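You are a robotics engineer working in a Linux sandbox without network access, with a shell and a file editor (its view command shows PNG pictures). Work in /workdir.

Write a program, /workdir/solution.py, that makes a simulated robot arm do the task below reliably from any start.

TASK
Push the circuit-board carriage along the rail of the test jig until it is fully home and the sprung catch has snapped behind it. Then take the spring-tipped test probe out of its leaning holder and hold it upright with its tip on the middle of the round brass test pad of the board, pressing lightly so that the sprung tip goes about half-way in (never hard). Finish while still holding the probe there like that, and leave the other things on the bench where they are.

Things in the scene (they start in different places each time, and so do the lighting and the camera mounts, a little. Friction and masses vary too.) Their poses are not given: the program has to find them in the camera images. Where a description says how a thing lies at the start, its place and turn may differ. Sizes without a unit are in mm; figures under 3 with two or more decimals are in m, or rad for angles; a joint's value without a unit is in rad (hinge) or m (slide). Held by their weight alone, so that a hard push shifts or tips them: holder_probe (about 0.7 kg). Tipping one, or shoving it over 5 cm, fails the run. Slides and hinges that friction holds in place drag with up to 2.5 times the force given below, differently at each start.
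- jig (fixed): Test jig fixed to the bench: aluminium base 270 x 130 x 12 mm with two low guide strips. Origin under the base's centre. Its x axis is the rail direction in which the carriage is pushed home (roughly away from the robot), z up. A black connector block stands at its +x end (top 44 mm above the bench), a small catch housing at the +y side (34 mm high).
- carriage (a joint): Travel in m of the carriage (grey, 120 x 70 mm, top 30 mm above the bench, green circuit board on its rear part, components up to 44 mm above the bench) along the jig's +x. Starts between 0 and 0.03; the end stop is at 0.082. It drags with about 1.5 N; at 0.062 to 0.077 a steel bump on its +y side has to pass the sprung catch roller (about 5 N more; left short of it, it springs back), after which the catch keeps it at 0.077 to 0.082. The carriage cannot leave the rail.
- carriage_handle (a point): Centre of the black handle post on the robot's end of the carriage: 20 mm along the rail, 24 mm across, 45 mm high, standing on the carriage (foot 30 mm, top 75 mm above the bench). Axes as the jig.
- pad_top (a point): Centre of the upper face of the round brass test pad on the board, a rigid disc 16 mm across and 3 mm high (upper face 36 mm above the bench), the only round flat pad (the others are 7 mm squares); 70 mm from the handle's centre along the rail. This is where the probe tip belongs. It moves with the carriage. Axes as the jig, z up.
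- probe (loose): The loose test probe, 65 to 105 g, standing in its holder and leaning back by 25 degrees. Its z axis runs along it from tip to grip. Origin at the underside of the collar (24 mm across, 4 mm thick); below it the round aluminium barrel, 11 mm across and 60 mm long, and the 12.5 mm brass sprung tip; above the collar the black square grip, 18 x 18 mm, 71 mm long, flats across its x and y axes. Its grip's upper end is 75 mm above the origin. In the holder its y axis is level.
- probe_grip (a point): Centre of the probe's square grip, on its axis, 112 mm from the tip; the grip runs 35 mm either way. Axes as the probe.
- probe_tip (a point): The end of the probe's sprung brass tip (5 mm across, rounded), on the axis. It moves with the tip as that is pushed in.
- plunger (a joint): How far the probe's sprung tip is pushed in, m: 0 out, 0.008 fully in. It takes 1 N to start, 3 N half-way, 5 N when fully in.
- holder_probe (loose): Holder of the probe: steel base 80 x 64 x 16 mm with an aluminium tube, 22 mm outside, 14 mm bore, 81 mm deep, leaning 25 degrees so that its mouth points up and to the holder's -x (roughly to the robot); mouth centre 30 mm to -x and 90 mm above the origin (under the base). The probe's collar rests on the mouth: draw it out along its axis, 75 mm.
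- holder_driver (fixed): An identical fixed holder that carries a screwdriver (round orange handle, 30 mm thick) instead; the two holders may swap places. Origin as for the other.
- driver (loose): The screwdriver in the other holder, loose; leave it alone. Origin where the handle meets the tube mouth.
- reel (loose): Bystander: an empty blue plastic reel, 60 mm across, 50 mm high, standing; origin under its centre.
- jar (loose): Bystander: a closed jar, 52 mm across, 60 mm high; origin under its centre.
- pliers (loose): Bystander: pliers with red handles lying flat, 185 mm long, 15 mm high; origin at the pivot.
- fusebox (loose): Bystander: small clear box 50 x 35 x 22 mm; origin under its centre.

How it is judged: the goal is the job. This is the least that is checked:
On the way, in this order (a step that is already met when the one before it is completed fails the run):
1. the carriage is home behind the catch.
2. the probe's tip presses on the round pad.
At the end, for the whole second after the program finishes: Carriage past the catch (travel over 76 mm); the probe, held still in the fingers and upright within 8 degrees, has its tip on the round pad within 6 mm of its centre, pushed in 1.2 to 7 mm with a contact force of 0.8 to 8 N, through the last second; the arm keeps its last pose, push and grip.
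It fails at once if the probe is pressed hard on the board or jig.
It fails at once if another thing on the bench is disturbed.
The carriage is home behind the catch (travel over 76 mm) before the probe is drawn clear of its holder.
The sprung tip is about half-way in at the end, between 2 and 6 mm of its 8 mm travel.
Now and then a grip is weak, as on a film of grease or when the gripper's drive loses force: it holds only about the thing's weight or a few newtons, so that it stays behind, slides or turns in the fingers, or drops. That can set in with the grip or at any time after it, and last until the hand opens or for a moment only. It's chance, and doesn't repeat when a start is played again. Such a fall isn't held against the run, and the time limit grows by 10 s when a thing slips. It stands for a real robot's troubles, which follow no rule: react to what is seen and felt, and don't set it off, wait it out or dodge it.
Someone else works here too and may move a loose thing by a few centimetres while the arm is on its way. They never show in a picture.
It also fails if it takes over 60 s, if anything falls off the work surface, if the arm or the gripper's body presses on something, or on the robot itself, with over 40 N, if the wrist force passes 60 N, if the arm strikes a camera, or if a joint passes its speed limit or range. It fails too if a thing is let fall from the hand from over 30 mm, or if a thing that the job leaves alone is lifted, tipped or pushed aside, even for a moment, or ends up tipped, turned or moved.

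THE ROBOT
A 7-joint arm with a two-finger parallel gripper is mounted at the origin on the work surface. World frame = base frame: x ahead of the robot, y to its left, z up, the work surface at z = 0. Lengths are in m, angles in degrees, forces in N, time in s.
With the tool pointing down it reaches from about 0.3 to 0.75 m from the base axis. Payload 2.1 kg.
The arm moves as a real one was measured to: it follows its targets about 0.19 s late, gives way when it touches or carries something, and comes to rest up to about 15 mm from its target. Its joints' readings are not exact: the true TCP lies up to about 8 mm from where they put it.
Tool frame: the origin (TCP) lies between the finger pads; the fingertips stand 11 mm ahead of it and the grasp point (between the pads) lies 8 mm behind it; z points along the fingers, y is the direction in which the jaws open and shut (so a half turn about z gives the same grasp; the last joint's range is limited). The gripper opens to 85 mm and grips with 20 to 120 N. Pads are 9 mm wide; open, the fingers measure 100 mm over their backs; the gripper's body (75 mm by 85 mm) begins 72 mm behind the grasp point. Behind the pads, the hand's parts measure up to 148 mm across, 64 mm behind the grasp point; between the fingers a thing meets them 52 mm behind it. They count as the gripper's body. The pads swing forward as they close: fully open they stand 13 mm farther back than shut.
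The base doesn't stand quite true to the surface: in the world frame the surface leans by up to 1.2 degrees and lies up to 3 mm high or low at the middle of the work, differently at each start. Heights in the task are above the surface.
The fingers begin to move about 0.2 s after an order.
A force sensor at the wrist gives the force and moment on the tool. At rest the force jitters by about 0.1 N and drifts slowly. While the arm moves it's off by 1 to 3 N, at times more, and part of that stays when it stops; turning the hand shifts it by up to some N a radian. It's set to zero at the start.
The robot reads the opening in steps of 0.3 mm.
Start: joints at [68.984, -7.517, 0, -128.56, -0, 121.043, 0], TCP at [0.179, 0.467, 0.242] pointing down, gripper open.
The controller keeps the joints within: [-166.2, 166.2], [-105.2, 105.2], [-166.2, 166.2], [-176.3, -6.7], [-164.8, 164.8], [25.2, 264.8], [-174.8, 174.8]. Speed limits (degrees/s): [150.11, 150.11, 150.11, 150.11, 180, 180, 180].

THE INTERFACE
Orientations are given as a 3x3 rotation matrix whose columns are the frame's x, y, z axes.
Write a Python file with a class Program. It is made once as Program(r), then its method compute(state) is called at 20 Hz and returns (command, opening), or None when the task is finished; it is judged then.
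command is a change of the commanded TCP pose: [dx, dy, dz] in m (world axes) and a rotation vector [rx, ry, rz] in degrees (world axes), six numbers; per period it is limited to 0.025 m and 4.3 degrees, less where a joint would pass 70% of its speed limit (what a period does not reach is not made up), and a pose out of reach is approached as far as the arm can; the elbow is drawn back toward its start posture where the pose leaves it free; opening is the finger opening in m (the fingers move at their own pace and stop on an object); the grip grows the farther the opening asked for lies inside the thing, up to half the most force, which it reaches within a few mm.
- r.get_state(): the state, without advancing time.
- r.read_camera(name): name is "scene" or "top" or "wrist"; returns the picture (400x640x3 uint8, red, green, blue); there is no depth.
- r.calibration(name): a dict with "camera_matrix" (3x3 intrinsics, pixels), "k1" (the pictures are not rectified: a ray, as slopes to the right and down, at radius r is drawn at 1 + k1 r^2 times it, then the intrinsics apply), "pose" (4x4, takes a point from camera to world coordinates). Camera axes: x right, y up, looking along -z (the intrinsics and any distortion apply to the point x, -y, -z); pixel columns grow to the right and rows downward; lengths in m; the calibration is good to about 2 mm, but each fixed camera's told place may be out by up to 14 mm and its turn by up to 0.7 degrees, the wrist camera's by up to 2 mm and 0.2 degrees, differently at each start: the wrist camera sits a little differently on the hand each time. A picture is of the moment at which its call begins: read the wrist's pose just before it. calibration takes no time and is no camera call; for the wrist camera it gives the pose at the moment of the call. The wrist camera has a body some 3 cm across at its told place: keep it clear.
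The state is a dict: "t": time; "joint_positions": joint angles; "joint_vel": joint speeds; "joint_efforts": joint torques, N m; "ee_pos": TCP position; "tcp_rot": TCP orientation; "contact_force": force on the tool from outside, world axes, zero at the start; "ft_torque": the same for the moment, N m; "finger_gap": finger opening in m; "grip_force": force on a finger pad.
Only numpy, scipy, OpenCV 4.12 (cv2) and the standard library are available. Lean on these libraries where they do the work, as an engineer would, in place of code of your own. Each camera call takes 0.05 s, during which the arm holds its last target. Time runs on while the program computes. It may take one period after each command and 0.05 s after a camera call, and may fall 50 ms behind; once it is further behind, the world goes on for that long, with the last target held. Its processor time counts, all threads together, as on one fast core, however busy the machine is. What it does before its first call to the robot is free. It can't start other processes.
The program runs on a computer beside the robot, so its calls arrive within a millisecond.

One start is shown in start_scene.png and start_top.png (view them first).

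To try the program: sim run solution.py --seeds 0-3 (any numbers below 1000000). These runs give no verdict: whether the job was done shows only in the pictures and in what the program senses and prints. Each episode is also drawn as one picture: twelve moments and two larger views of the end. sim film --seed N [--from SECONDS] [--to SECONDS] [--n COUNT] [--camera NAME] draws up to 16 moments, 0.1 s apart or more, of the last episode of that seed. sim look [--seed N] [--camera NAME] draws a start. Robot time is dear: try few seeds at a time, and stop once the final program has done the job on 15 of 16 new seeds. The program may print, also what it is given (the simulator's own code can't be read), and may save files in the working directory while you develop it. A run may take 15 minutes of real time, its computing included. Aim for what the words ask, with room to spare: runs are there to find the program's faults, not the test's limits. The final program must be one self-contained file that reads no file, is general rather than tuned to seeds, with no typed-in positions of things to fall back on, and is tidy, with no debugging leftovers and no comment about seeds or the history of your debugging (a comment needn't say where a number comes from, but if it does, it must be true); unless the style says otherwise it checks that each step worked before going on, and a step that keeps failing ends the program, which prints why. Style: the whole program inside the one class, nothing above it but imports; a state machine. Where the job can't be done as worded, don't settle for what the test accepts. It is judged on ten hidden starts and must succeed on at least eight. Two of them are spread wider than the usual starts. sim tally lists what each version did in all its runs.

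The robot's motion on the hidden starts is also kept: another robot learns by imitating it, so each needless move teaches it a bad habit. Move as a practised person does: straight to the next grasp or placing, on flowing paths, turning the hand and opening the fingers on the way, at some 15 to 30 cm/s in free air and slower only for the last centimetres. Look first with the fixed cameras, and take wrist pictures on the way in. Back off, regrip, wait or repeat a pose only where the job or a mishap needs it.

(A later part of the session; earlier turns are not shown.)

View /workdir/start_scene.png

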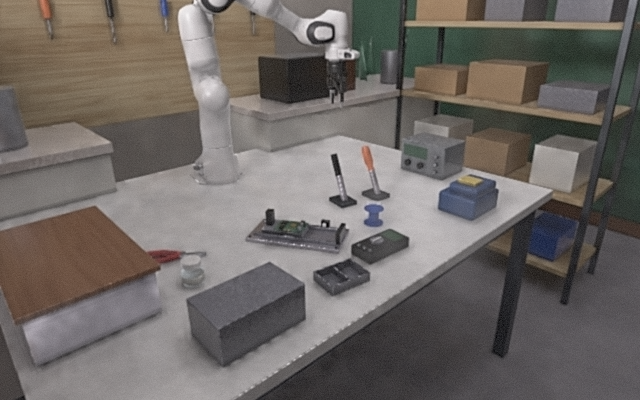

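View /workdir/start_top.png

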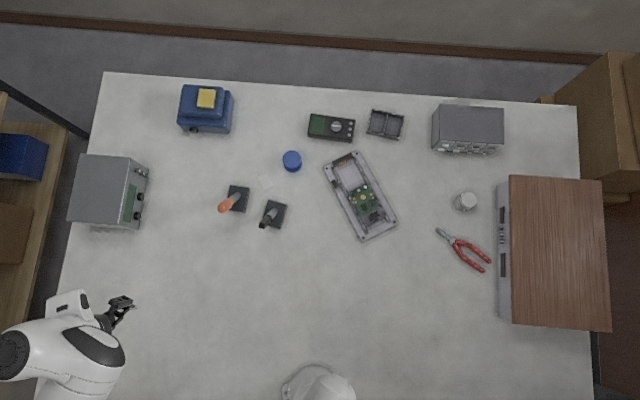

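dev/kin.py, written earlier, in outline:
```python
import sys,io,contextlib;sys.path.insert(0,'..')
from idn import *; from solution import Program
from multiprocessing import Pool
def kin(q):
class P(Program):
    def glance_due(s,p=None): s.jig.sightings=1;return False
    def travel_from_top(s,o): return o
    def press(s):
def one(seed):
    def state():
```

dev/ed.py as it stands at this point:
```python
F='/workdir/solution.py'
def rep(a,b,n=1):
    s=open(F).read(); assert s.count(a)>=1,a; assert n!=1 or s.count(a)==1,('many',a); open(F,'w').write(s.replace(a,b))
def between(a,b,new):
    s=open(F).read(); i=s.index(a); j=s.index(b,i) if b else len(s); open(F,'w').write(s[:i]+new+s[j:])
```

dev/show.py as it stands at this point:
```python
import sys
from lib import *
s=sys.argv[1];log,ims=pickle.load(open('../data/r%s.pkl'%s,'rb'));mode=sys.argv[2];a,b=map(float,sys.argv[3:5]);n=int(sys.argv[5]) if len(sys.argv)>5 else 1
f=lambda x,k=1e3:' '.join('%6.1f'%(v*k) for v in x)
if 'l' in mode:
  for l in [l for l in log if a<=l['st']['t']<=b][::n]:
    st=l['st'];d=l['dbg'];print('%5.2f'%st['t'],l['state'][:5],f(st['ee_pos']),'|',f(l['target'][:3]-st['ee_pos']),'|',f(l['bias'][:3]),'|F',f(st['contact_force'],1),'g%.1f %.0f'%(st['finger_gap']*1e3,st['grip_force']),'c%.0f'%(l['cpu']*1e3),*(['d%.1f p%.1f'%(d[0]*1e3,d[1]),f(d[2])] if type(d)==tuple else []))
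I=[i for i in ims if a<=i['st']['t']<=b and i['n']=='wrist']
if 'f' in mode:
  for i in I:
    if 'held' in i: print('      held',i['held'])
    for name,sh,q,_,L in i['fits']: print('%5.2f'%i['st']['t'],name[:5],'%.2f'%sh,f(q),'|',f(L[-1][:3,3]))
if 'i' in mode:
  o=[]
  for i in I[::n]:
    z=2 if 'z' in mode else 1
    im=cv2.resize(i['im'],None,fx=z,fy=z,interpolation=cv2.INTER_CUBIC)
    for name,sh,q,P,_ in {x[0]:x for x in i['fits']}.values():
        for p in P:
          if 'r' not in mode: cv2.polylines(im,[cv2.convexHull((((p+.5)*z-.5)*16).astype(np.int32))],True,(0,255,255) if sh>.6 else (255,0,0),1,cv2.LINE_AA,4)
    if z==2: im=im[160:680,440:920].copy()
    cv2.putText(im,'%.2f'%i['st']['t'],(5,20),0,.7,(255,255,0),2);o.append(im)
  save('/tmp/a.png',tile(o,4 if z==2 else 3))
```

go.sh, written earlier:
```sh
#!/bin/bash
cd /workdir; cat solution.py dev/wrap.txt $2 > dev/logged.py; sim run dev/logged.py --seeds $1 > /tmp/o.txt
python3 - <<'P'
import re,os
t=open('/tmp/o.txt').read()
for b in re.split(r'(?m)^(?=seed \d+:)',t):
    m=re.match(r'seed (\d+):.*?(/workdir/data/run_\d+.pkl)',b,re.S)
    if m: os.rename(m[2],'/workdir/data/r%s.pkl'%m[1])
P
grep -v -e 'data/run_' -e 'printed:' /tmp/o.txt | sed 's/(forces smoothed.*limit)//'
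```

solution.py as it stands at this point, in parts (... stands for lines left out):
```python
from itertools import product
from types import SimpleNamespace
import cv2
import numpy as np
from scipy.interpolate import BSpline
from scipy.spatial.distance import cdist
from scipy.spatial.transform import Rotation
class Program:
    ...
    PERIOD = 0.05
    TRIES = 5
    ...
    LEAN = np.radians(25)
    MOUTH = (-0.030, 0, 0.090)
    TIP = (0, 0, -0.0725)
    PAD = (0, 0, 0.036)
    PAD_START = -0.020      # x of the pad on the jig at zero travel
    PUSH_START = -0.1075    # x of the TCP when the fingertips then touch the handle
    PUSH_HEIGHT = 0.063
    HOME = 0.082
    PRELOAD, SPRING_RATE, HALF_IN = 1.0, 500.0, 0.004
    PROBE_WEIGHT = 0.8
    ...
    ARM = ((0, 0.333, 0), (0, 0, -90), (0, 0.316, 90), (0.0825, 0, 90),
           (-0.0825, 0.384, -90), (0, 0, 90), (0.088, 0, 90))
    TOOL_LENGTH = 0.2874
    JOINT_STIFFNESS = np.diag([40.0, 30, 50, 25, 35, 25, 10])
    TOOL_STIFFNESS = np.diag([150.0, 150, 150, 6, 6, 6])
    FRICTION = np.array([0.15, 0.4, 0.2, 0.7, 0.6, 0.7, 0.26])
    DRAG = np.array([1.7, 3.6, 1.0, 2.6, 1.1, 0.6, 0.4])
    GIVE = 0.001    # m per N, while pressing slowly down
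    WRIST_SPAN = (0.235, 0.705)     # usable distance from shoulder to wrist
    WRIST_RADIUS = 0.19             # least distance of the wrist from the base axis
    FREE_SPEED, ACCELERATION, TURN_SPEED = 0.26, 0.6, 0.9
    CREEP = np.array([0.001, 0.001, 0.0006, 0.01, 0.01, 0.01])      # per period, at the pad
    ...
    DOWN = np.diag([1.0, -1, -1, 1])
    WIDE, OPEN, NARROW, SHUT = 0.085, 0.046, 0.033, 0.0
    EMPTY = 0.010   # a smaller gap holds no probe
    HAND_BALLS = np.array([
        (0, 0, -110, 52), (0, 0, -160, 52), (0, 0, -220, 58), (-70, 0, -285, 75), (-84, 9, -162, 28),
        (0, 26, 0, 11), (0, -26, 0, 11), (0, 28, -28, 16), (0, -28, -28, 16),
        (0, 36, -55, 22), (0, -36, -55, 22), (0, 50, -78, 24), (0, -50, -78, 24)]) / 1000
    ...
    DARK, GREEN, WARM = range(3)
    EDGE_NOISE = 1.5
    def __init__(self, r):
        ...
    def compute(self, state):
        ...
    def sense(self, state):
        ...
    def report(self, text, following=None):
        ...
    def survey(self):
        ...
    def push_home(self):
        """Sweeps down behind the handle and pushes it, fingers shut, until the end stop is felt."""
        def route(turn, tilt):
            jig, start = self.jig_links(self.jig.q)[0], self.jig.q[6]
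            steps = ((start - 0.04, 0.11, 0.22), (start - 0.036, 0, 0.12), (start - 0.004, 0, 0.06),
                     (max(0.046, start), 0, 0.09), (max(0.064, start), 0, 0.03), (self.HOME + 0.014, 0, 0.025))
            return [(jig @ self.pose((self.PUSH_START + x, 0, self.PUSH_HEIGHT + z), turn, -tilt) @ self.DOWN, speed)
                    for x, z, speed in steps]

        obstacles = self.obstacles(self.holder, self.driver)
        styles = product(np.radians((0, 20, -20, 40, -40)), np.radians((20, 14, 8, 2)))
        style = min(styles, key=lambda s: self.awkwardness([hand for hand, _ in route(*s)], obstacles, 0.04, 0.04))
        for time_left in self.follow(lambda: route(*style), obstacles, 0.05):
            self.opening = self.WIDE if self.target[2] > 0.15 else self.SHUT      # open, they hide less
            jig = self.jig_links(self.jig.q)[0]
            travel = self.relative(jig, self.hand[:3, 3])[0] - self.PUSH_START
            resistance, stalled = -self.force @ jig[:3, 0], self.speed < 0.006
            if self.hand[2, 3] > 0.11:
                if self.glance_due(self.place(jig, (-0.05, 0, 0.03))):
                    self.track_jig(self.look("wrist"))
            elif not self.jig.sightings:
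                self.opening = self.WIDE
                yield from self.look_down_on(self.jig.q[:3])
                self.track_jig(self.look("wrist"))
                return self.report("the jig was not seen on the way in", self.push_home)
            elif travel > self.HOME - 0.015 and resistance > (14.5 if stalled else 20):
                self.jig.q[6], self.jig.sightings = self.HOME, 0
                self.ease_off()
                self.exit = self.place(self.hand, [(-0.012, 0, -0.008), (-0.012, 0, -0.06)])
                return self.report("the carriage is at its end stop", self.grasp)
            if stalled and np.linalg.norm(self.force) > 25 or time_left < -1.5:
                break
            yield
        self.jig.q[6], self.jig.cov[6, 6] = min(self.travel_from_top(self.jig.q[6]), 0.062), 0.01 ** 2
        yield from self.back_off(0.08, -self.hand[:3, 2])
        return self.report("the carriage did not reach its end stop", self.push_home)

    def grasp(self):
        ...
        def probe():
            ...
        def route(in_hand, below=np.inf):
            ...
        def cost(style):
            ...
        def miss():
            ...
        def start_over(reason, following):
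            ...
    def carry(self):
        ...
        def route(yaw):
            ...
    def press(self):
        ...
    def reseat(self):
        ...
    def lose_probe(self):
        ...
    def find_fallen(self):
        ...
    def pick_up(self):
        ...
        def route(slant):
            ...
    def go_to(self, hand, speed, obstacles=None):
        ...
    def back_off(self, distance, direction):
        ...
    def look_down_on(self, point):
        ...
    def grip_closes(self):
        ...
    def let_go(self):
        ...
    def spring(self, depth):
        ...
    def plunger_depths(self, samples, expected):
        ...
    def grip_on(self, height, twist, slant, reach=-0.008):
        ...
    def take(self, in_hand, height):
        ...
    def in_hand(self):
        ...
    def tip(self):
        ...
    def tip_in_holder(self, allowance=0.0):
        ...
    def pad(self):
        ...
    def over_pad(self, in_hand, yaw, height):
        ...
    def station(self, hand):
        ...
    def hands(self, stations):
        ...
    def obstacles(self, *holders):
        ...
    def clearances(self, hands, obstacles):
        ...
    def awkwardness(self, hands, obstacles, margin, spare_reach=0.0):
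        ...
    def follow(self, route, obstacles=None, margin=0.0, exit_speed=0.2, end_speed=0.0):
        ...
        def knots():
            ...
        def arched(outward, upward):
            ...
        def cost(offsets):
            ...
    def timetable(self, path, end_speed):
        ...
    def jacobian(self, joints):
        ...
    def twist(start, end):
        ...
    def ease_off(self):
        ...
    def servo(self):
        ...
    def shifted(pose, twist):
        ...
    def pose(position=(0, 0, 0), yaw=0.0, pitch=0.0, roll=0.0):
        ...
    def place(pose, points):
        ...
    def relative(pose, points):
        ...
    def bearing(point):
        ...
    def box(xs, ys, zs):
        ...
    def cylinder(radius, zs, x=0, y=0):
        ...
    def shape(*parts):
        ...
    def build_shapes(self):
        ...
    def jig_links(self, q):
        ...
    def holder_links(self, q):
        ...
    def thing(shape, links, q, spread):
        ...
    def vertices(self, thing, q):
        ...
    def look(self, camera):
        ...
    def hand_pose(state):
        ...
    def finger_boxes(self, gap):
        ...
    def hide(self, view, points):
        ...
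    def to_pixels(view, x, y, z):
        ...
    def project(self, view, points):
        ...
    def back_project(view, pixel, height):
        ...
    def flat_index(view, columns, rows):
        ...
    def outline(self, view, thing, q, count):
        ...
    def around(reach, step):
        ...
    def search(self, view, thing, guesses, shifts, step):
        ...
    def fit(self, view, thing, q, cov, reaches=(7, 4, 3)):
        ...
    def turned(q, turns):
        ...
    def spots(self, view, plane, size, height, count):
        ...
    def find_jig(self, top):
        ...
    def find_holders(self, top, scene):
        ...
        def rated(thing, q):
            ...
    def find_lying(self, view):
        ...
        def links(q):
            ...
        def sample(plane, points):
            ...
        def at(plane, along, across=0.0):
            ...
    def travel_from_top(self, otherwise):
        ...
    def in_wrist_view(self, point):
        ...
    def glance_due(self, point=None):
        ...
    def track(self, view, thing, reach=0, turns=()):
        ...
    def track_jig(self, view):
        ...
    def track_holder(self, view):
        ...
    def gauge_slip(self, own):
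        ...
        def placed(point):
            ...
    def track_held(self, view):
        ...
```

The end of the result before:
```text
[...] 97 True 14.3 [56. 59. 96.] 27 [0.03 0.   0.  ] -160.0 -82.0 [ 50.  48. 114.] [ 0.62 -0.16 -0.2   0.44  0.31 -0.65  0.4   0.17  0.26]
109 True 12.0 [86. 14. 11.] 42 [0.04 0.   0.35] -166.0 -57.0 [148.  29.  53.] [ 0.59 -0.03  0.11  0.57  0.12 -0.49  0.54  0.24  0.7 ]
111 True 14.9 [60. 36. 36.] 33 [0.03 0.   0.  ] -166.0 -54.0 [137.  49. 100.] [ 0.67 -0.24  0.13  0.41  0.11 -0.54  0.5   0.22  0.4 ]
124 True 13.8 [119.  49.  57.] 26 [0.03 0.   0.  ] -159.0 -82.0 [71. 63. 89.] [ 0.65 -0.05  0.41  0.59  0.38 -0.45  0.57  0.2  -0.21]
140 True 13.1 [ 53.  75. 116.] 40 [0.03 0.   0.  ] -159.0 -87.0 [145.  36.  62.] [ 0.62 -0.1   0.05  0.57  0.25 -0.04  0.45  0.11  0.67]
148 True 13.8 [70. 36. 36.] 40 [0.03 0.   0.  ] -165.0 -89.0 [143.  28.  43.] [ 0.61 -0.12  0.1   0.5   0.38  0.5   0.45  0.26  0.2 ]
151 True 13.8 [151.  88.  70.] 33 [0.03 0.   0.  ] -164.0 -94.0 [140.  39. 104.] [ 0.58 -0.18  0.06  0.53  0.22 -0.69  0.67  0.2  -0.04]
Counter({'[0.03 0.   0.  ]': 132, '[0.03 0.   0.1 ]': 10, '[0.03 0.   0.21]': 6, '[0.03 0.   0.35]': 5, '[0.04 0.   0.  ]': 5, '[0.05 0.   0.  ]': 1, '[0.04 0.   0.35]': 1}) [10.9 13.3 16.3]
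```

```bash
cd /workdir/dev; cat > kin2.py <<'E'
from kin import *
for fn in ['b1/r3','r3','r17','r14','r12','r11']:
    log,_=pickle.load(open('../data/%s.pkl'%fn,'rb'));log=[l for l in log if l['now']<14];print(fn,np.array([l['st']['joint_positions'][2] for l in log])[::20].round())
    for g in (0,.003,.01,.03):
        q=Q0.copy();o=[]
        for l in log:
            G=Program.hand_pose(l['st']);T,Jm=kin(q);q=q+(np.eye(7)-np.linalg.pinv(Jm)@Jm)@(Q0-q)*g
            for _ in range(3): T,Jm=kin(q);q=np.clip(q+np.linalg.pinv(Jm)@Program.twist(T,G),LO,HI)
            o.append(q[2])
        print('   ',g,np.degrees(o)[::20].round())
E
python3 kin2.py
```

```text
b1/r3 [  -0.   -4.  -20.  -54. -117. -128.  -94. -110. -127.  -81.  -28.   -0.   28.]
    0 [  -0.   -5.  -20.  -52. -116. -130.  -95. -111. -133.  -69.  -25.    5.   36.]
    0.003 [  -0.   -5.  -20.  -51. -116. -129.  -94. -111. -131.  -75.  -28.    1.   33.]
    0.01 [  -0.   -5.  -20.  -50. -117. -129.  -94. -110. -128.  -80.  -32.   -1.   31.]
    0.03 [  -0.   -5.  -19.  -48. -118. -125.  -94. -109. -123.  -83.  -31.    3.   39.]
r3 [ -0.  -5. -19. -41. -37. -23. -15.  -6.  14.  36.  46.  27.   8.]
    0 [  -0.   -6.  -21.  -48. -125. -132. -134. -116. -126.  -99.  -92. -120. -108.]
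    0.003 [  -0.   -6.  -21.  -48. -125. -130. -130.  -60.  -22.    5.   29.   -9.  -37.]
    0.01 [  -0.   -6.  -21.  -47. -124. -127. -125.  -68.  -27.    2.   20.  -10.  -38.]
    0.03 [ -0.  -6. -21. -45. -55. -39. -33. -35.  -9.  19.  40.   9. -20.]
r17 [ -0.  -5. -17. -32. -18. -12.  -8.  -1.  13.  32.  36.  11.  -7.]
    0 [  0.  -6. -21. -51. -40. -38. -38. -50. -22.  -5.  -2. -14. -41.]
    0.003 [  0.  -6. -21. -51. -39. -36. -35. -44. -17.   1.   5.  -9. -34.]
    0.01 [  0.  -6. -21. -50. -37. -33. -30. -35. -12.   8.  11.  -5. -30.]
    0.03 [  0.  -6. -20. -48. -33. -27. -24. -28. -10.   9.   9.  -7. -32.]
r14 [ -0.  -6. -17. -28. -16. -11.  -8.   2.  13.   3.   3.  -3. -10.]
    0 [ -0.  -7. -22. -44. -34. -32. -35. -35. -22. -17. -21. -29. -35.]
    0.003 [ -0.  -7. -22. -44. -33. -31. -33. -32. -19. -15. -19. -26. -33.]
    0.01 [ -0.  -7. -21. -43. -32. -29. -30. -28. -15. -14. -18. -25. -32.]
    0.03 [ -0.  -7. -21. -42. -30. -26. -27. -26. -15. -15. -21. -27. -32.]
r12 [ -0.  -5. -19. -28. -17. -13.   4.   2.  -1.  -2. -12.  -8.]
    0 [ -0.  -6. -21. -41. -36. -39. -25. -18. -18. -25. -36. -34.]
    0.003 [ -0.  -6. -21. -40. -35. -37. -23. -17. -17. -24. -35. -33.]
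    0.01 [ -0.  -6. -21. -39. -34. -35. -21. -16. -17. -24. -35. -32.]
    0.03 [ -0.  -6. -20. -37. -32. -33. -19. -16. -20. -27. -35. -30.]
r11 [ -0.  -4. -11. -18. -13.  -9.  -7.   2.  12.   6.   1. -14. -11.]
    0 [ -0.  -5. -15. -28. -26. -24. -24. -20. -10. -11. -12. -33. -30.]
    0.003 [ -0.  -5. -15. -28. -26. -25. -26. -24. -13. -16. -18. -39. -34.]
    0.01 [ -0.  -5. -14. -27. -28. -27. -29. -29. -19. -24. -24. -45. -37.]
    0.03 [ -0.  -5. -13. -27. -31. -32. -34. -35. -22. -31. -29. -45. -33.]
```

```bash
cd /workdir/dev; sed -i 's/(Q0-q)\*g/((Q0-q)*np.eye(7)[2])*g/; s/(0,.003,.01,.03)/(.03,.06,.1)/' kin2.py; python3 kin2.py | head -16; python3 - <<'E'
from ed import *
rep("        styles = product(np.radians((0, 20, -20, 40, -40)), np.radians((20, 14, 8, 2)))\n","""        # Facing half-way between the rail and the arm's own direction keeps the elbow up.
        halfway = (self.bearing(self.jig.q) - self.jig.q[3]) / 2
        styles = product(halfway + np.radians((0, 20, -20)), np.radians((20, 14, 8, 2)))
""")
E
sed -i 's/(Q0-q)\*.01/((Q0-q)*np.eye(7)[2])*.05/' kin.py;OMP_NUM_THREADS=1 OPENBLAS_NUM_THREADS=1 python3 kin.py
```

```text
b1/r3 [  -0.   -4.  -20.  -54. -117. -128.  -94. -110. -127.  -81.  -28.   -0.   28.]
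    0.03 [  -0.   -5.  -18.  -44. -121. -129.  -94. -107. -117.  -86.  -43.  -14.   -3.]
    0.06 [ -0.  -4. -17. -38. -43. -25. -20. -11.  -7.  -5.  13.  32.  45.]
    0.1 [ -0.  -4. -15. -31. -22.  -9.  -7.  -3.  -2.  -1.  13.  29.  43.]
r3 [ -0.  -5. -19. -41. -37. -23. -15.  -6.  14.  36.  46.  27.   8.]
    0.03 [ -0.  -6. -19. -39. -42. -30. -24. -17.   8.  29.  42.  13.  -7.]
    0.06 [ -0.  -5. -17. -33. -26. -14.  -9.  -2.  16.  32.  42.  12.  -9.]
    0.1 [ -0.  -5. -15. -25. -14.  -5.  -3.   3.  17.  29.  41.   5. -13.]
r17 [ -0.  -5. -17. -32. -18. -12.  -8.  -1.  13.  32.  36.  11.  -7.]
    0.03 [  0.  -6. -18. -39. -25. -20. -16. -12.   7.  25.  28.   5. -13.]
    0.06 [  0.  -5. -16. -31. -15. -10.  -7.  -1.  13.  27.  25.   1. -15.]
    0.1 [  0.  -5. -14. -23.  -8.  -4.  -2.   3.  13.  23.  16.  -5. -16.]
r14 [ -0.  -6. -17. -28. -16. -11.  -8.   2.  13.   3.   3.  -3. -10.]
    0.03 [ -0.  -7. -18. -32. -20. -16. -14.  -5.   9.   3.   5.  -0. -10.]
    0.06 [ -0.  -6. -16. -24. -12.  -8.  -6.   4.  13.   4.   5.  -1.  -9.]
    0.1 [ -0.  -6. -13. -17.  -6.  -3.  -2.   6.  11.   2.   3.  -3.  -8.]
2 True 14.8 [ 55.  89. 151.] 17 [0.03 0.   0.  ] -162.0 -108.0 [136.  41.  94.] [ 0.52 -0.2   0.2   0.57  0.3  -0.44  0.4   0.15  0.22]
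7 True 13.5 [163.  98.  66.] 13 [0.03 0.   0.  ] -164.0 -93.0 [ 30.  42. 114.] [ 0.61 -0.01  0.15  0.48  0.36 -0.69  0.64  0.33 -0.04]
16 True 14.3 [56. 87. 87.] 23 [0.03 0.   0.1 ] -171.0 -30.0 [27. 28. 50.] [ 0.69 -0.2  -0.14  0.42  0.18  0.38  0.51  0.29  0.11]
19 True 12.3 [14. 28. 28.] 2 [0.03 0.   0.  ] -160.0 -107.0 [21. 42. 46.] [ 0.56 -0.   -0.53  0.48  0.3   0.39  0.55  0.16  0.58]
35 True 12.4 [ 64. 280. 280.] 14 [0.03 0.   0.35] -166.0 -79.0 [54. 59. 75.] [ 0.54 -0.15  0.36  0.41  0.05 -0.07  0.67  0.33  0.57]
67 True 14.2 [60. 38. 64.] 15 [0.03 0.   0.  ] -165.0 -92.0 [37. 49. 82.] [ 0.56 -0.26 -0.21  0.57  0.2  -0.27  0.49  0.08  0.58]
83 True 12.5 [122.  88.  86.] 16 [0.03 0.   0.  ] -164.0 -99.0 [42. 49. 50.] [ 0.58 -0.12  0.04  0.55  0.2   0.16  0.66  0.24  0.64]
89 True 13.1 [139.  43.  31.] 14 [0.03 0.   0.  ] -165.0 -96.0 [39. 46. 45.] [ 0.6  -0.05  0.09  0.55  0.37  0.39  0.59  0.15 -0.45]
109 True 11.5 [84. 11. 11.] 13 [0.04 0.   0.35] -166.0 -60.0 [36. 44. 51.] [ 0.59 -0.03  0.11  0.57  0.12 -0.49  0.54  0.24  0.7 ]
Counter({'[0.03 0.   0.  ]': 132, '[0.03 0.   0.1 ]': 10, '[0.03 0.   0.21]': 6, '[0.03 0.   0.35]': 5, '[0.04 0.   0.  ]': 5, '[0.05 0.   0.  ]': 1, '[0.04 0.   0.35]': 1}) [10.8 13.3 16.3]
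```

```bash
cd /workdir/dev; sed -i 's/np.radians((0, 20, -20)), np.radians((20/np.radians((0, 20, -20, 45, -45)), np.radians((20/' ../solution.py
cat > hA.txt <<'E'
    def hook(s,o):
        if o is not None and s.held is not None and s.entries['grasp']==1 and s.relative(s.holder_links(s.holder.q)[1],s.tip())[2]>-.06: return o[0],.0185
        return o
E
cat > hB.txt <<'E'
    def hook(s,o):
        if o is not None and s.running.__name__=='carry' and s.entries['carry']==1:
            if not hasattr(s,'t0') and np.linalg.norm((s.tip()-s.pad())[:2])<.3 and not s.tip_in_holder(.03) and s.now==s.last_look: s.t0=s.now
            if hasattr(s,'t0') and s.now<s.t0+.07: return o[0],.0182
        return o
E
cat > hD.txt <<'E'
    def hook(s,o):
        if s.running.__name__=='grasp' and not hasattr(s,'t0') and np.linalg.norm(s.hand[:3,3]-s.holder_links(s.holder.q)[2][:3,3])<.125:
            s.t0=s.now; s.holder.q[:2]+=(.02,-.03); print('moved',s.now)
        return o
E
(cat h_drop.txt; echo DIST=0.45) > h1.txt
./go.sh 18 dev/hA.txt; ./go.sh 19 dev/hB.txt; ./go.sh 20 dev/hD.txt; ./go.sh 22 dev/h1.txt
```

```text
seed 18: stopped at 58.23 s: the program stopped with an error, or used up its computing time (58.23 s, 1.02 s of it while the program computed)
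  peaks : {'wrist_N': 19.54, 'joint_speed': 0.53}
    Traceback (most recent call last):
      File "/workdir/dev/logged.py", line 1055, in compute
    OSError: [Errno 27] File too large
      5.8 s: the carriage is at its end stop
      take [ 0.  0. 23.] [ 0.  0. -1.] [0.031 0.    0.   ] (0.43457189202308655, 0.08) J [  22.   12.    4. -130.  -48.  153.   88.]
      9.9 s: the probe is gripped
     13.3 s: the probe has slipped out of the fingers
     20.8 s: the fingers did not close on the grip
     30.5 s: the fingers did not close on the grip
     39.6 s: the fingers did not close on the grip
     49.1 s: the fingers did not close on the grip
     58.2 s: the fingers did not close on the grip
     58.2 s: giving up: step 'find_fallen' has been tried 5 times
seed 18 drawn, picture: /workdir/pics/film_48_18.png
1 run
seed 19: ran (20.41 s, 0.36 s of it while the program computed)
  peaks : {'wrist_N': 18.72, 'joint_speed': 0.45}
      6.2 s: the carriage is at its end stop
      take [ 0.  0. 23.] [ 0.  0. -1.] [0.031 0.    0.   ] (0.44823920726776123, 0.08) J [  26.   15.    2. -125.  -43.  145.   98.]
     10.4 s: the probe is gripped
    13.25 slip [  0.    0.9 -24.7  -0.6  31.9  -3.7] 58.55951146447069
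     19.1 s: done: tip 3.5 mm in, 2.7 N, 0.1 mm from the pad's centre, lean 0.0 deg, carriage at 82 mm | vision 9.7 [  0.    0.9 -24.7  -0.6  31.9  -3.7]
seed 19 drawn, picture: /workdir/pics/film_49_19.png
1 run
seed 20: ran (21.16 s, 0.31 s of it while the program computed)
  peaks : {'wrist_N': 19.5, 'joint_speed': 0.37}
      6.3 s: the carriage is at its end stop
    moved 9.0083
     10.0 s: the holder has been moved
      take [ 0.  0. 23.] [ 0.  0. -1.] [0.031 0.    0.   ] (0.42325666546821594, 0.076) J [   7.    1.   16. -147.  -50.  161.   80.]
     13.0 s: the probe is gripped
     19.9 s: done: tip 3.7 mm in, 2.7 N, 0.2 mm from the pad's centre, lean 0.0 deg, carriage at 81 mm | vision 4.0 [  2.8   1.2  -1.9  -0.6 -42.4  -3.4]
seed 20 drawn, picture: /workdir/pics/film_50_20.png
1 run
seed 22: stopped at 50.43 s: the program stopped with an error, or used up its computing time (50.43 s, 0.53 s of it while the program computed)
  peaks : {'wrist_N': 20.21, 'joint_speed': 0.68}
    Traceback (most recent call last):
      File "/workdir/dev/logged.py", line 1055, in compute
    OSError: [Errno 27] File too large
      5.7 s: the carriage is at its end stop
      take [ 0.  0. 23.] [ 0.  0. -1.] [0.031 0.    0.   ] (0.4874962270259857, 0.08) J [  24.   11.   16. -133.  -51.  154.   85.]
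     10.4 s: the probe is gripped
     12.9 s: the probe has slipped out of the fingers
     20.0 s: the fingers did not close on the grip
     29.4 s: the fingers did not close on the grip
      take [-29.2   0.   23.6] [ 0.84  0.   -0.54] [0.031 0.    0.   ] (0.4874962270259857, 0.08) J [   0.   13.    7. -146. -121.  159.  -34.]
     38.2 s: the probe is picked up
     46.3 s: the tip did not settle on the pad
     50.4 s: done: tip 3.5 mm in, 2.6 N, 0.4 mm from the pad's centre, lean 0.0 deg, carriage at 80 mm | vision 0.7 [ 1.1  1.4 -1.6  7.2 -0.8  1.5]
seed 22 drawn, picture: /workdir/pics/film_51_22.png
1 run
```

```bash
cd /workdir; ulimit -f; ls -la data/run_*; rm data/run_*; sim film --seed 18 --from 10 --to 21 --n 16 --camera wrist; sim film --seed 22 --from 14 --to 21 --n 12 --camera wrist; cd dev; python3 show.py 20 lf 8.9 13 3; python3 show.py 19 f 13 16 | grep -v jig;  python3 show.py 19 iz 12.9 19 3
```

```text
unlimited
-rw-r--r-- 1 agent agent 67108864 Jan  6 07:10 data/run_78373752.pkl
-rw-r--r-- 1 agent agent 67108864 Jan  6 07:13 data/run_86004896.pkl
picture: /workdir/pics/part_0_18.png
picture: /workdir/pics/part_1_22.png
 8.91 grasp  423.7  210.1  210.7 |   18.2   -3.5  -30.9 |    0.4    0.3    0.4 |F   -2.0    0.9    2.7 g46.1 0 c17
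 9.11 grasp  438.6  202.7  183.6 |   16.0   -6.9  -15.6 |    0.5    0.8    0.5 |F    0.9   -1.5    0.3 g46.1 0 c0
 9.31 grasp  451.8  195.5  163.7 |   -8.8    5.0   13.8 |   -1.2    0.8    1.5 |F    1.0   -0.0   -0.3 g46.1 0 c1
 9.46 grasp  450.1  195.4  164.8 |  -15.6    7.1   31.1 |   -3.3    2.8    4.7 |F    1.6   -1.0   -0.8 g46.1 0 c2
 9.61 grasp  438.7  205.6  183.2 |  -12.7   -1.2   31.0 |   -3.5    2.6    5.4 |F    0.5    0.4    0.4 g46.1 0 c1
 9.76 grasp  428.0  208.1  208.8 |   -4.8   -3.1   11.7 |   -3.4    1.8    5.5 |F   -0.6   -0.1    1.5 g46.1 0 c0
 9.91 grasp  422.8  207.4  227.5 |    0.3   -2.4   -7.0 |   -3.2    1.0    4.1 |F    0.3   -0.2    1.4 g46.1 0 c1
10.11 grasp  420.7  202.8  226.6 |    5.5    3.0  -12.0 |   -2.4    1.2    0.1 |F    0.1   -0.9   -0.4 g46.1 0 c0
10.26 grasp  421.2  203.3  219.9 |   14.1    4.2  -21.9 |   -1.3    2.1   -0.5 |F    0.3   -0.3    0.9 g46.1 0 c10
10.46 grasp  429.8  207.2  201.3 |   15.7    0.1  -23.3 |   -0.8    2.0   -0.3 |F    0.2   -0.5    1.1 g46.1 0 c0
10.66 grasp  442.9  206.0  178.3 |   12.7   -0.8  -21.9 |   -0.3    2.3    0.0 |F    0.7    0.8   -0.8 g46.1 0 c2
10.86 grasp  454.1  204.1  156.1 |    9.1   -0.6  -17.1 |    0.1    2.6    0.2 |F   -0.1    0.1    0.2 g46.1 0 c0
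11.01 grasp  459.7  203.3  141.8 |    7.9   -0.8  -13.1 |    0.6    2.7    0.5 |F    0.9   -0.1   -0.6 g46.1 0 c11
11.21 grasp  465.9  204.2  126.9 |    6.3   -2.7   -8.7 |    1.0    2.4    0.8 |F   -0.3    0.5    1.2 g46.1 0 c0
11.41 grasp  472.6  201.2  117.1 |    2.3   -0.4   -5.6 |    1.2    2.0    1.1 |F    0.8   -1.2    0.3 g46.1 0 c0
11.61 grasp  476.1  198.6  110.2 |   -1.3    2.2    1.2 |    0.7    2.9    1.7 |F    0.8   -0.3   -0.0 g46.1 0 c0
11.76 grasp  475.8  200.2  108.9 |   -1.2    0.7    2.5 |    0.2    3.3    2.9 |F    0.4   -0.0   -0.1 g46.1 0 c14
11.96 grasp  475.4  202.5  109.2 |   -0.8   -1.6    2.2 |   -0.0    2.8    3.7 |F   -0.0   -0.1    0.2 g46.1 0 c1
12.16 grasp  475.3  202.5  109.2 |   -0.4   -1.6    2.2 |   -0.4    2.0    4.8 |F    0.5   -0.3    0.1 g46.1 0 c1
12.36 grasp  475.7  202.8  109.6 |   -0.6   -1.9    1.8 |   -0.8    1.1    5.8 |F    0.4   -0.9    0.2 g46.1 0 c0
12.51 grasp  476.1  202.5  110.0 |   -1.0   -1.6    1.3 |   -1.3    0.2    6.5 |F   -0.2   -0.2   -0.5 g46.1 0 c15
12.71 grasp  476.2  202.0  110.5 |   -1.1   -1.1    0.8 |   -1.7   -0.2    6.9 |F    0.3   -0.2   -0.3 g40.2 0 c0
12.86 grasp  476.3  201.6  110.9 |   -1.2   -0.7    0.4 |   -2.1   -0.5    7.1 |F   -0.6   -2.4    2.2 g17.6 10 c1
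 8.91 holde 0.88  511.3  191.8    2.8 -170.2   24.8  -19.3  -50.0   -4.1 |  484.3  198.3   93.5
 9.16 holde 0.03  531.3  161.8    2.8 -170.2   24.8  -19.3  -50.0   -4.1 |  504.3  168.3   93.5
 9.16 holde 0.83  511.5  191.9    0.6 -186.6   25.8  -16.2  -32.5   -0.7 |  484.6  198.5   91.3
10.01 holde 0.86  512.4  191.7    0.4 -188.0   23.3  -14.5  -24.7   -3.0 |  485.2  198.2   91.1
10.26 holde 0.88  512.8  191.7    0.5 -187.7   19.6  -14.4  -20.4   -3.6 |  485.3  198.2   91.0
10.51 holde 0.88  513.1  191.8    0.3 -187.8   16.4  -13.6  -15.0   -4.8 |  485.3  198.4   90.7
10.76 holde 0.84  512.5  192.0    0.0 -187.9   15.4  -13.6  -11.1   -5.2 |  484.6  198.5   90.5
11.01 holde 0.79  512.6  192.0    0.1 -188.7   13.8  -13.4   -7.5   -4.9 |  484.5  198.6   90.5
11.26 holde 0.75  512.3  192.0    0.0 -188.7   12.0  -13.3   -3.5   -5.3 |  484.1  198.6   90.4
11.51 holde 0.72  511.7  192.2    0.0 -188.6   13.7  -13.2   -2.3   -5.0 |  483.7  198.7   90.4
11.76 holde 0.72  511.6  192.2    0.0 -188.9   14.7  -13.0   -1.0   -5.2 |  483.7  198.8   90.5
12.01 holde 0.72  512.6  192.1    0.0 -189.2   11.5  -12.8    1.9   -5.7 |  484.4  198.7   90.3
12.26 holde 0.74  512.8  192.1    0.1 -188.9    9.1  -12.7    4.3   -5.9 |  484.3  198.7   90.4
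      held (False, (np.float64(4.5260027107788), np.float64(4.5260027107788)), array([ 0.0023,  0.0009, -0.0011, -0.0003, -0.0501,  0.001 ]))
12.96 probe 0.58    2.3    0.9   -1.1   -0.3  -50.1    1.0 |    3.9   -1.0   23.9
12.96 probe 0.57    2.5    1.0   -1.1   -0.7  -55.6    1.1 |    4.3   -1.0   24.0
      held (True, (np.float64(3.8460506804430956), np.float64(0.9175818951829952)), array([ 0.    ,  0.0009, -0.0247, -0.0006,  0.0319, -0.0037]))
13.20 probe 0.81    0.0    0.9  -24.7   -0.6   31.9   -3.7 |   -1.7   -0.7   47.6
      held (False, (np.float64(4.641086057933988), np.float64(4.641086057933988)), array([ 0.    ,  0.0009, -0.0247, -0.0006,  0.0319, -0.0037]))
13.45 probe 0.62   -0.4    0.9  -24.1   -1.3   28.7   -4.7 |   -2.0   -0.7   47.1
      held (False, (np.float64(4.715177879842939), np.float64(4.715177879842939)), array([ 0.    ,  0.0009, -0.0247, -0.0006,  0.0319, -0.0037]))
13.70 probe 0.64   -0.2    1.0  -24.3   -1.1   29.1   -4.9 |   -1.9   -0.7   47.3
      held (False, (np.float64(4.8993509869901555), np.float64(4.8993509869901555)), array([ 0.    ,  0.0009, -0.0247, -0.0006,  0.0319, -0.0037]))
13.95 probe 0.62   -0.0    1.0  -24.8   -1.3   33.8   -4.2 |   -1.9   -0.8   47.8
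      held (False, (np.float64(4.299319968733014), np.float64(4.299319968733014)), array([ 0.    ,  0.0009, -0.0247, -0.0006,  0.0319, -0.0037]))
14.20 probe 0.61   -0.3    0.9  -24.4   -1.0   30.1   -4.4 |   -1.9   -0.7   47.3
      held (False, (np.float64(4.305394009861173), np.float64(4.305394009861173)), array([ 0.    ,  0.0009, -0.0247, -0.0006,  0.0319, -0.0037]))
14.45 probe 0.55   -0.0    1.0  -24.7   -0.9   31.7   -4.5 |   -1.8   -0.7   47.7
      held (False, (np.float64(4.448058442386808), np.float64(4.448058442386808)), array([ 0.    ,  0.0009, -0.0247, -0.0006,  0.0319, -0.0037]))
14.70 probe 0.57   -0.2    0.9  -24.4   -1.0   28.2   -3.7 |   -1.8   -0.7   47.3
      held (False, (np.float64(4.3265141408769505), np.float64(4.3265141408769505)), array([ 0.    ,  0.0009, -0.0247, -0.0006,  0.0319, -0.0037]))
14.95 probe 0.59   -0.4    0.9  -24.2   -1.1   27.0   -3.9 |   -1.9   -0.7   47.1
      held (False, (np.float64(4.309632972988309), np.float64(4.309632972988309)), array([ 0.    ,  0.0009, -0.0247, -0.0006,  0.0319, -0.0037]))
15.20 probe 0.62   -0.4    1.0  -24.2   -1.0   27.5   -4.0 |   -1.9   -0.7   47.2
      held (False, (np.float64(4.222603039058866), np.float64(4.222603039058866)), array([ 0.    ,  0.0009, -0.0247, -0.0006,  0.0319, -0.0037]))
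15.45 probe 0.67   -0.4    1.0  -24.1   -1.1   26.8   -4.2 |   -1.9   -0.7   47.1
      held (False, (np.float64(4.243248717102231), np.float64(4.243248717102231)), array([ 0.    ,  0.0009, -0.0247, -0.0006,  0.0319, -0.0037]))
15.70 probe 0.68   -0.4    1.0  -24.1   -1.1   26.7   -4.4 |   -1.9   -0.7   47.1
      held (False, (np.float64(4.136360363277616), np.float64(4.136360363277616)), array([ 0.    ,  0.0009, -0.0247, -0.0006,  0.0319, -0.0037]))
15.95 probe 0.67   -0.4    1.0  -24.1   -1.1   27.2   -4.1 |   -1.9   -0.7   47.1
```

View /workdir/pics/part_0_18.png

View /workdir/pics/part_1_22.png

View /tmp/a.png

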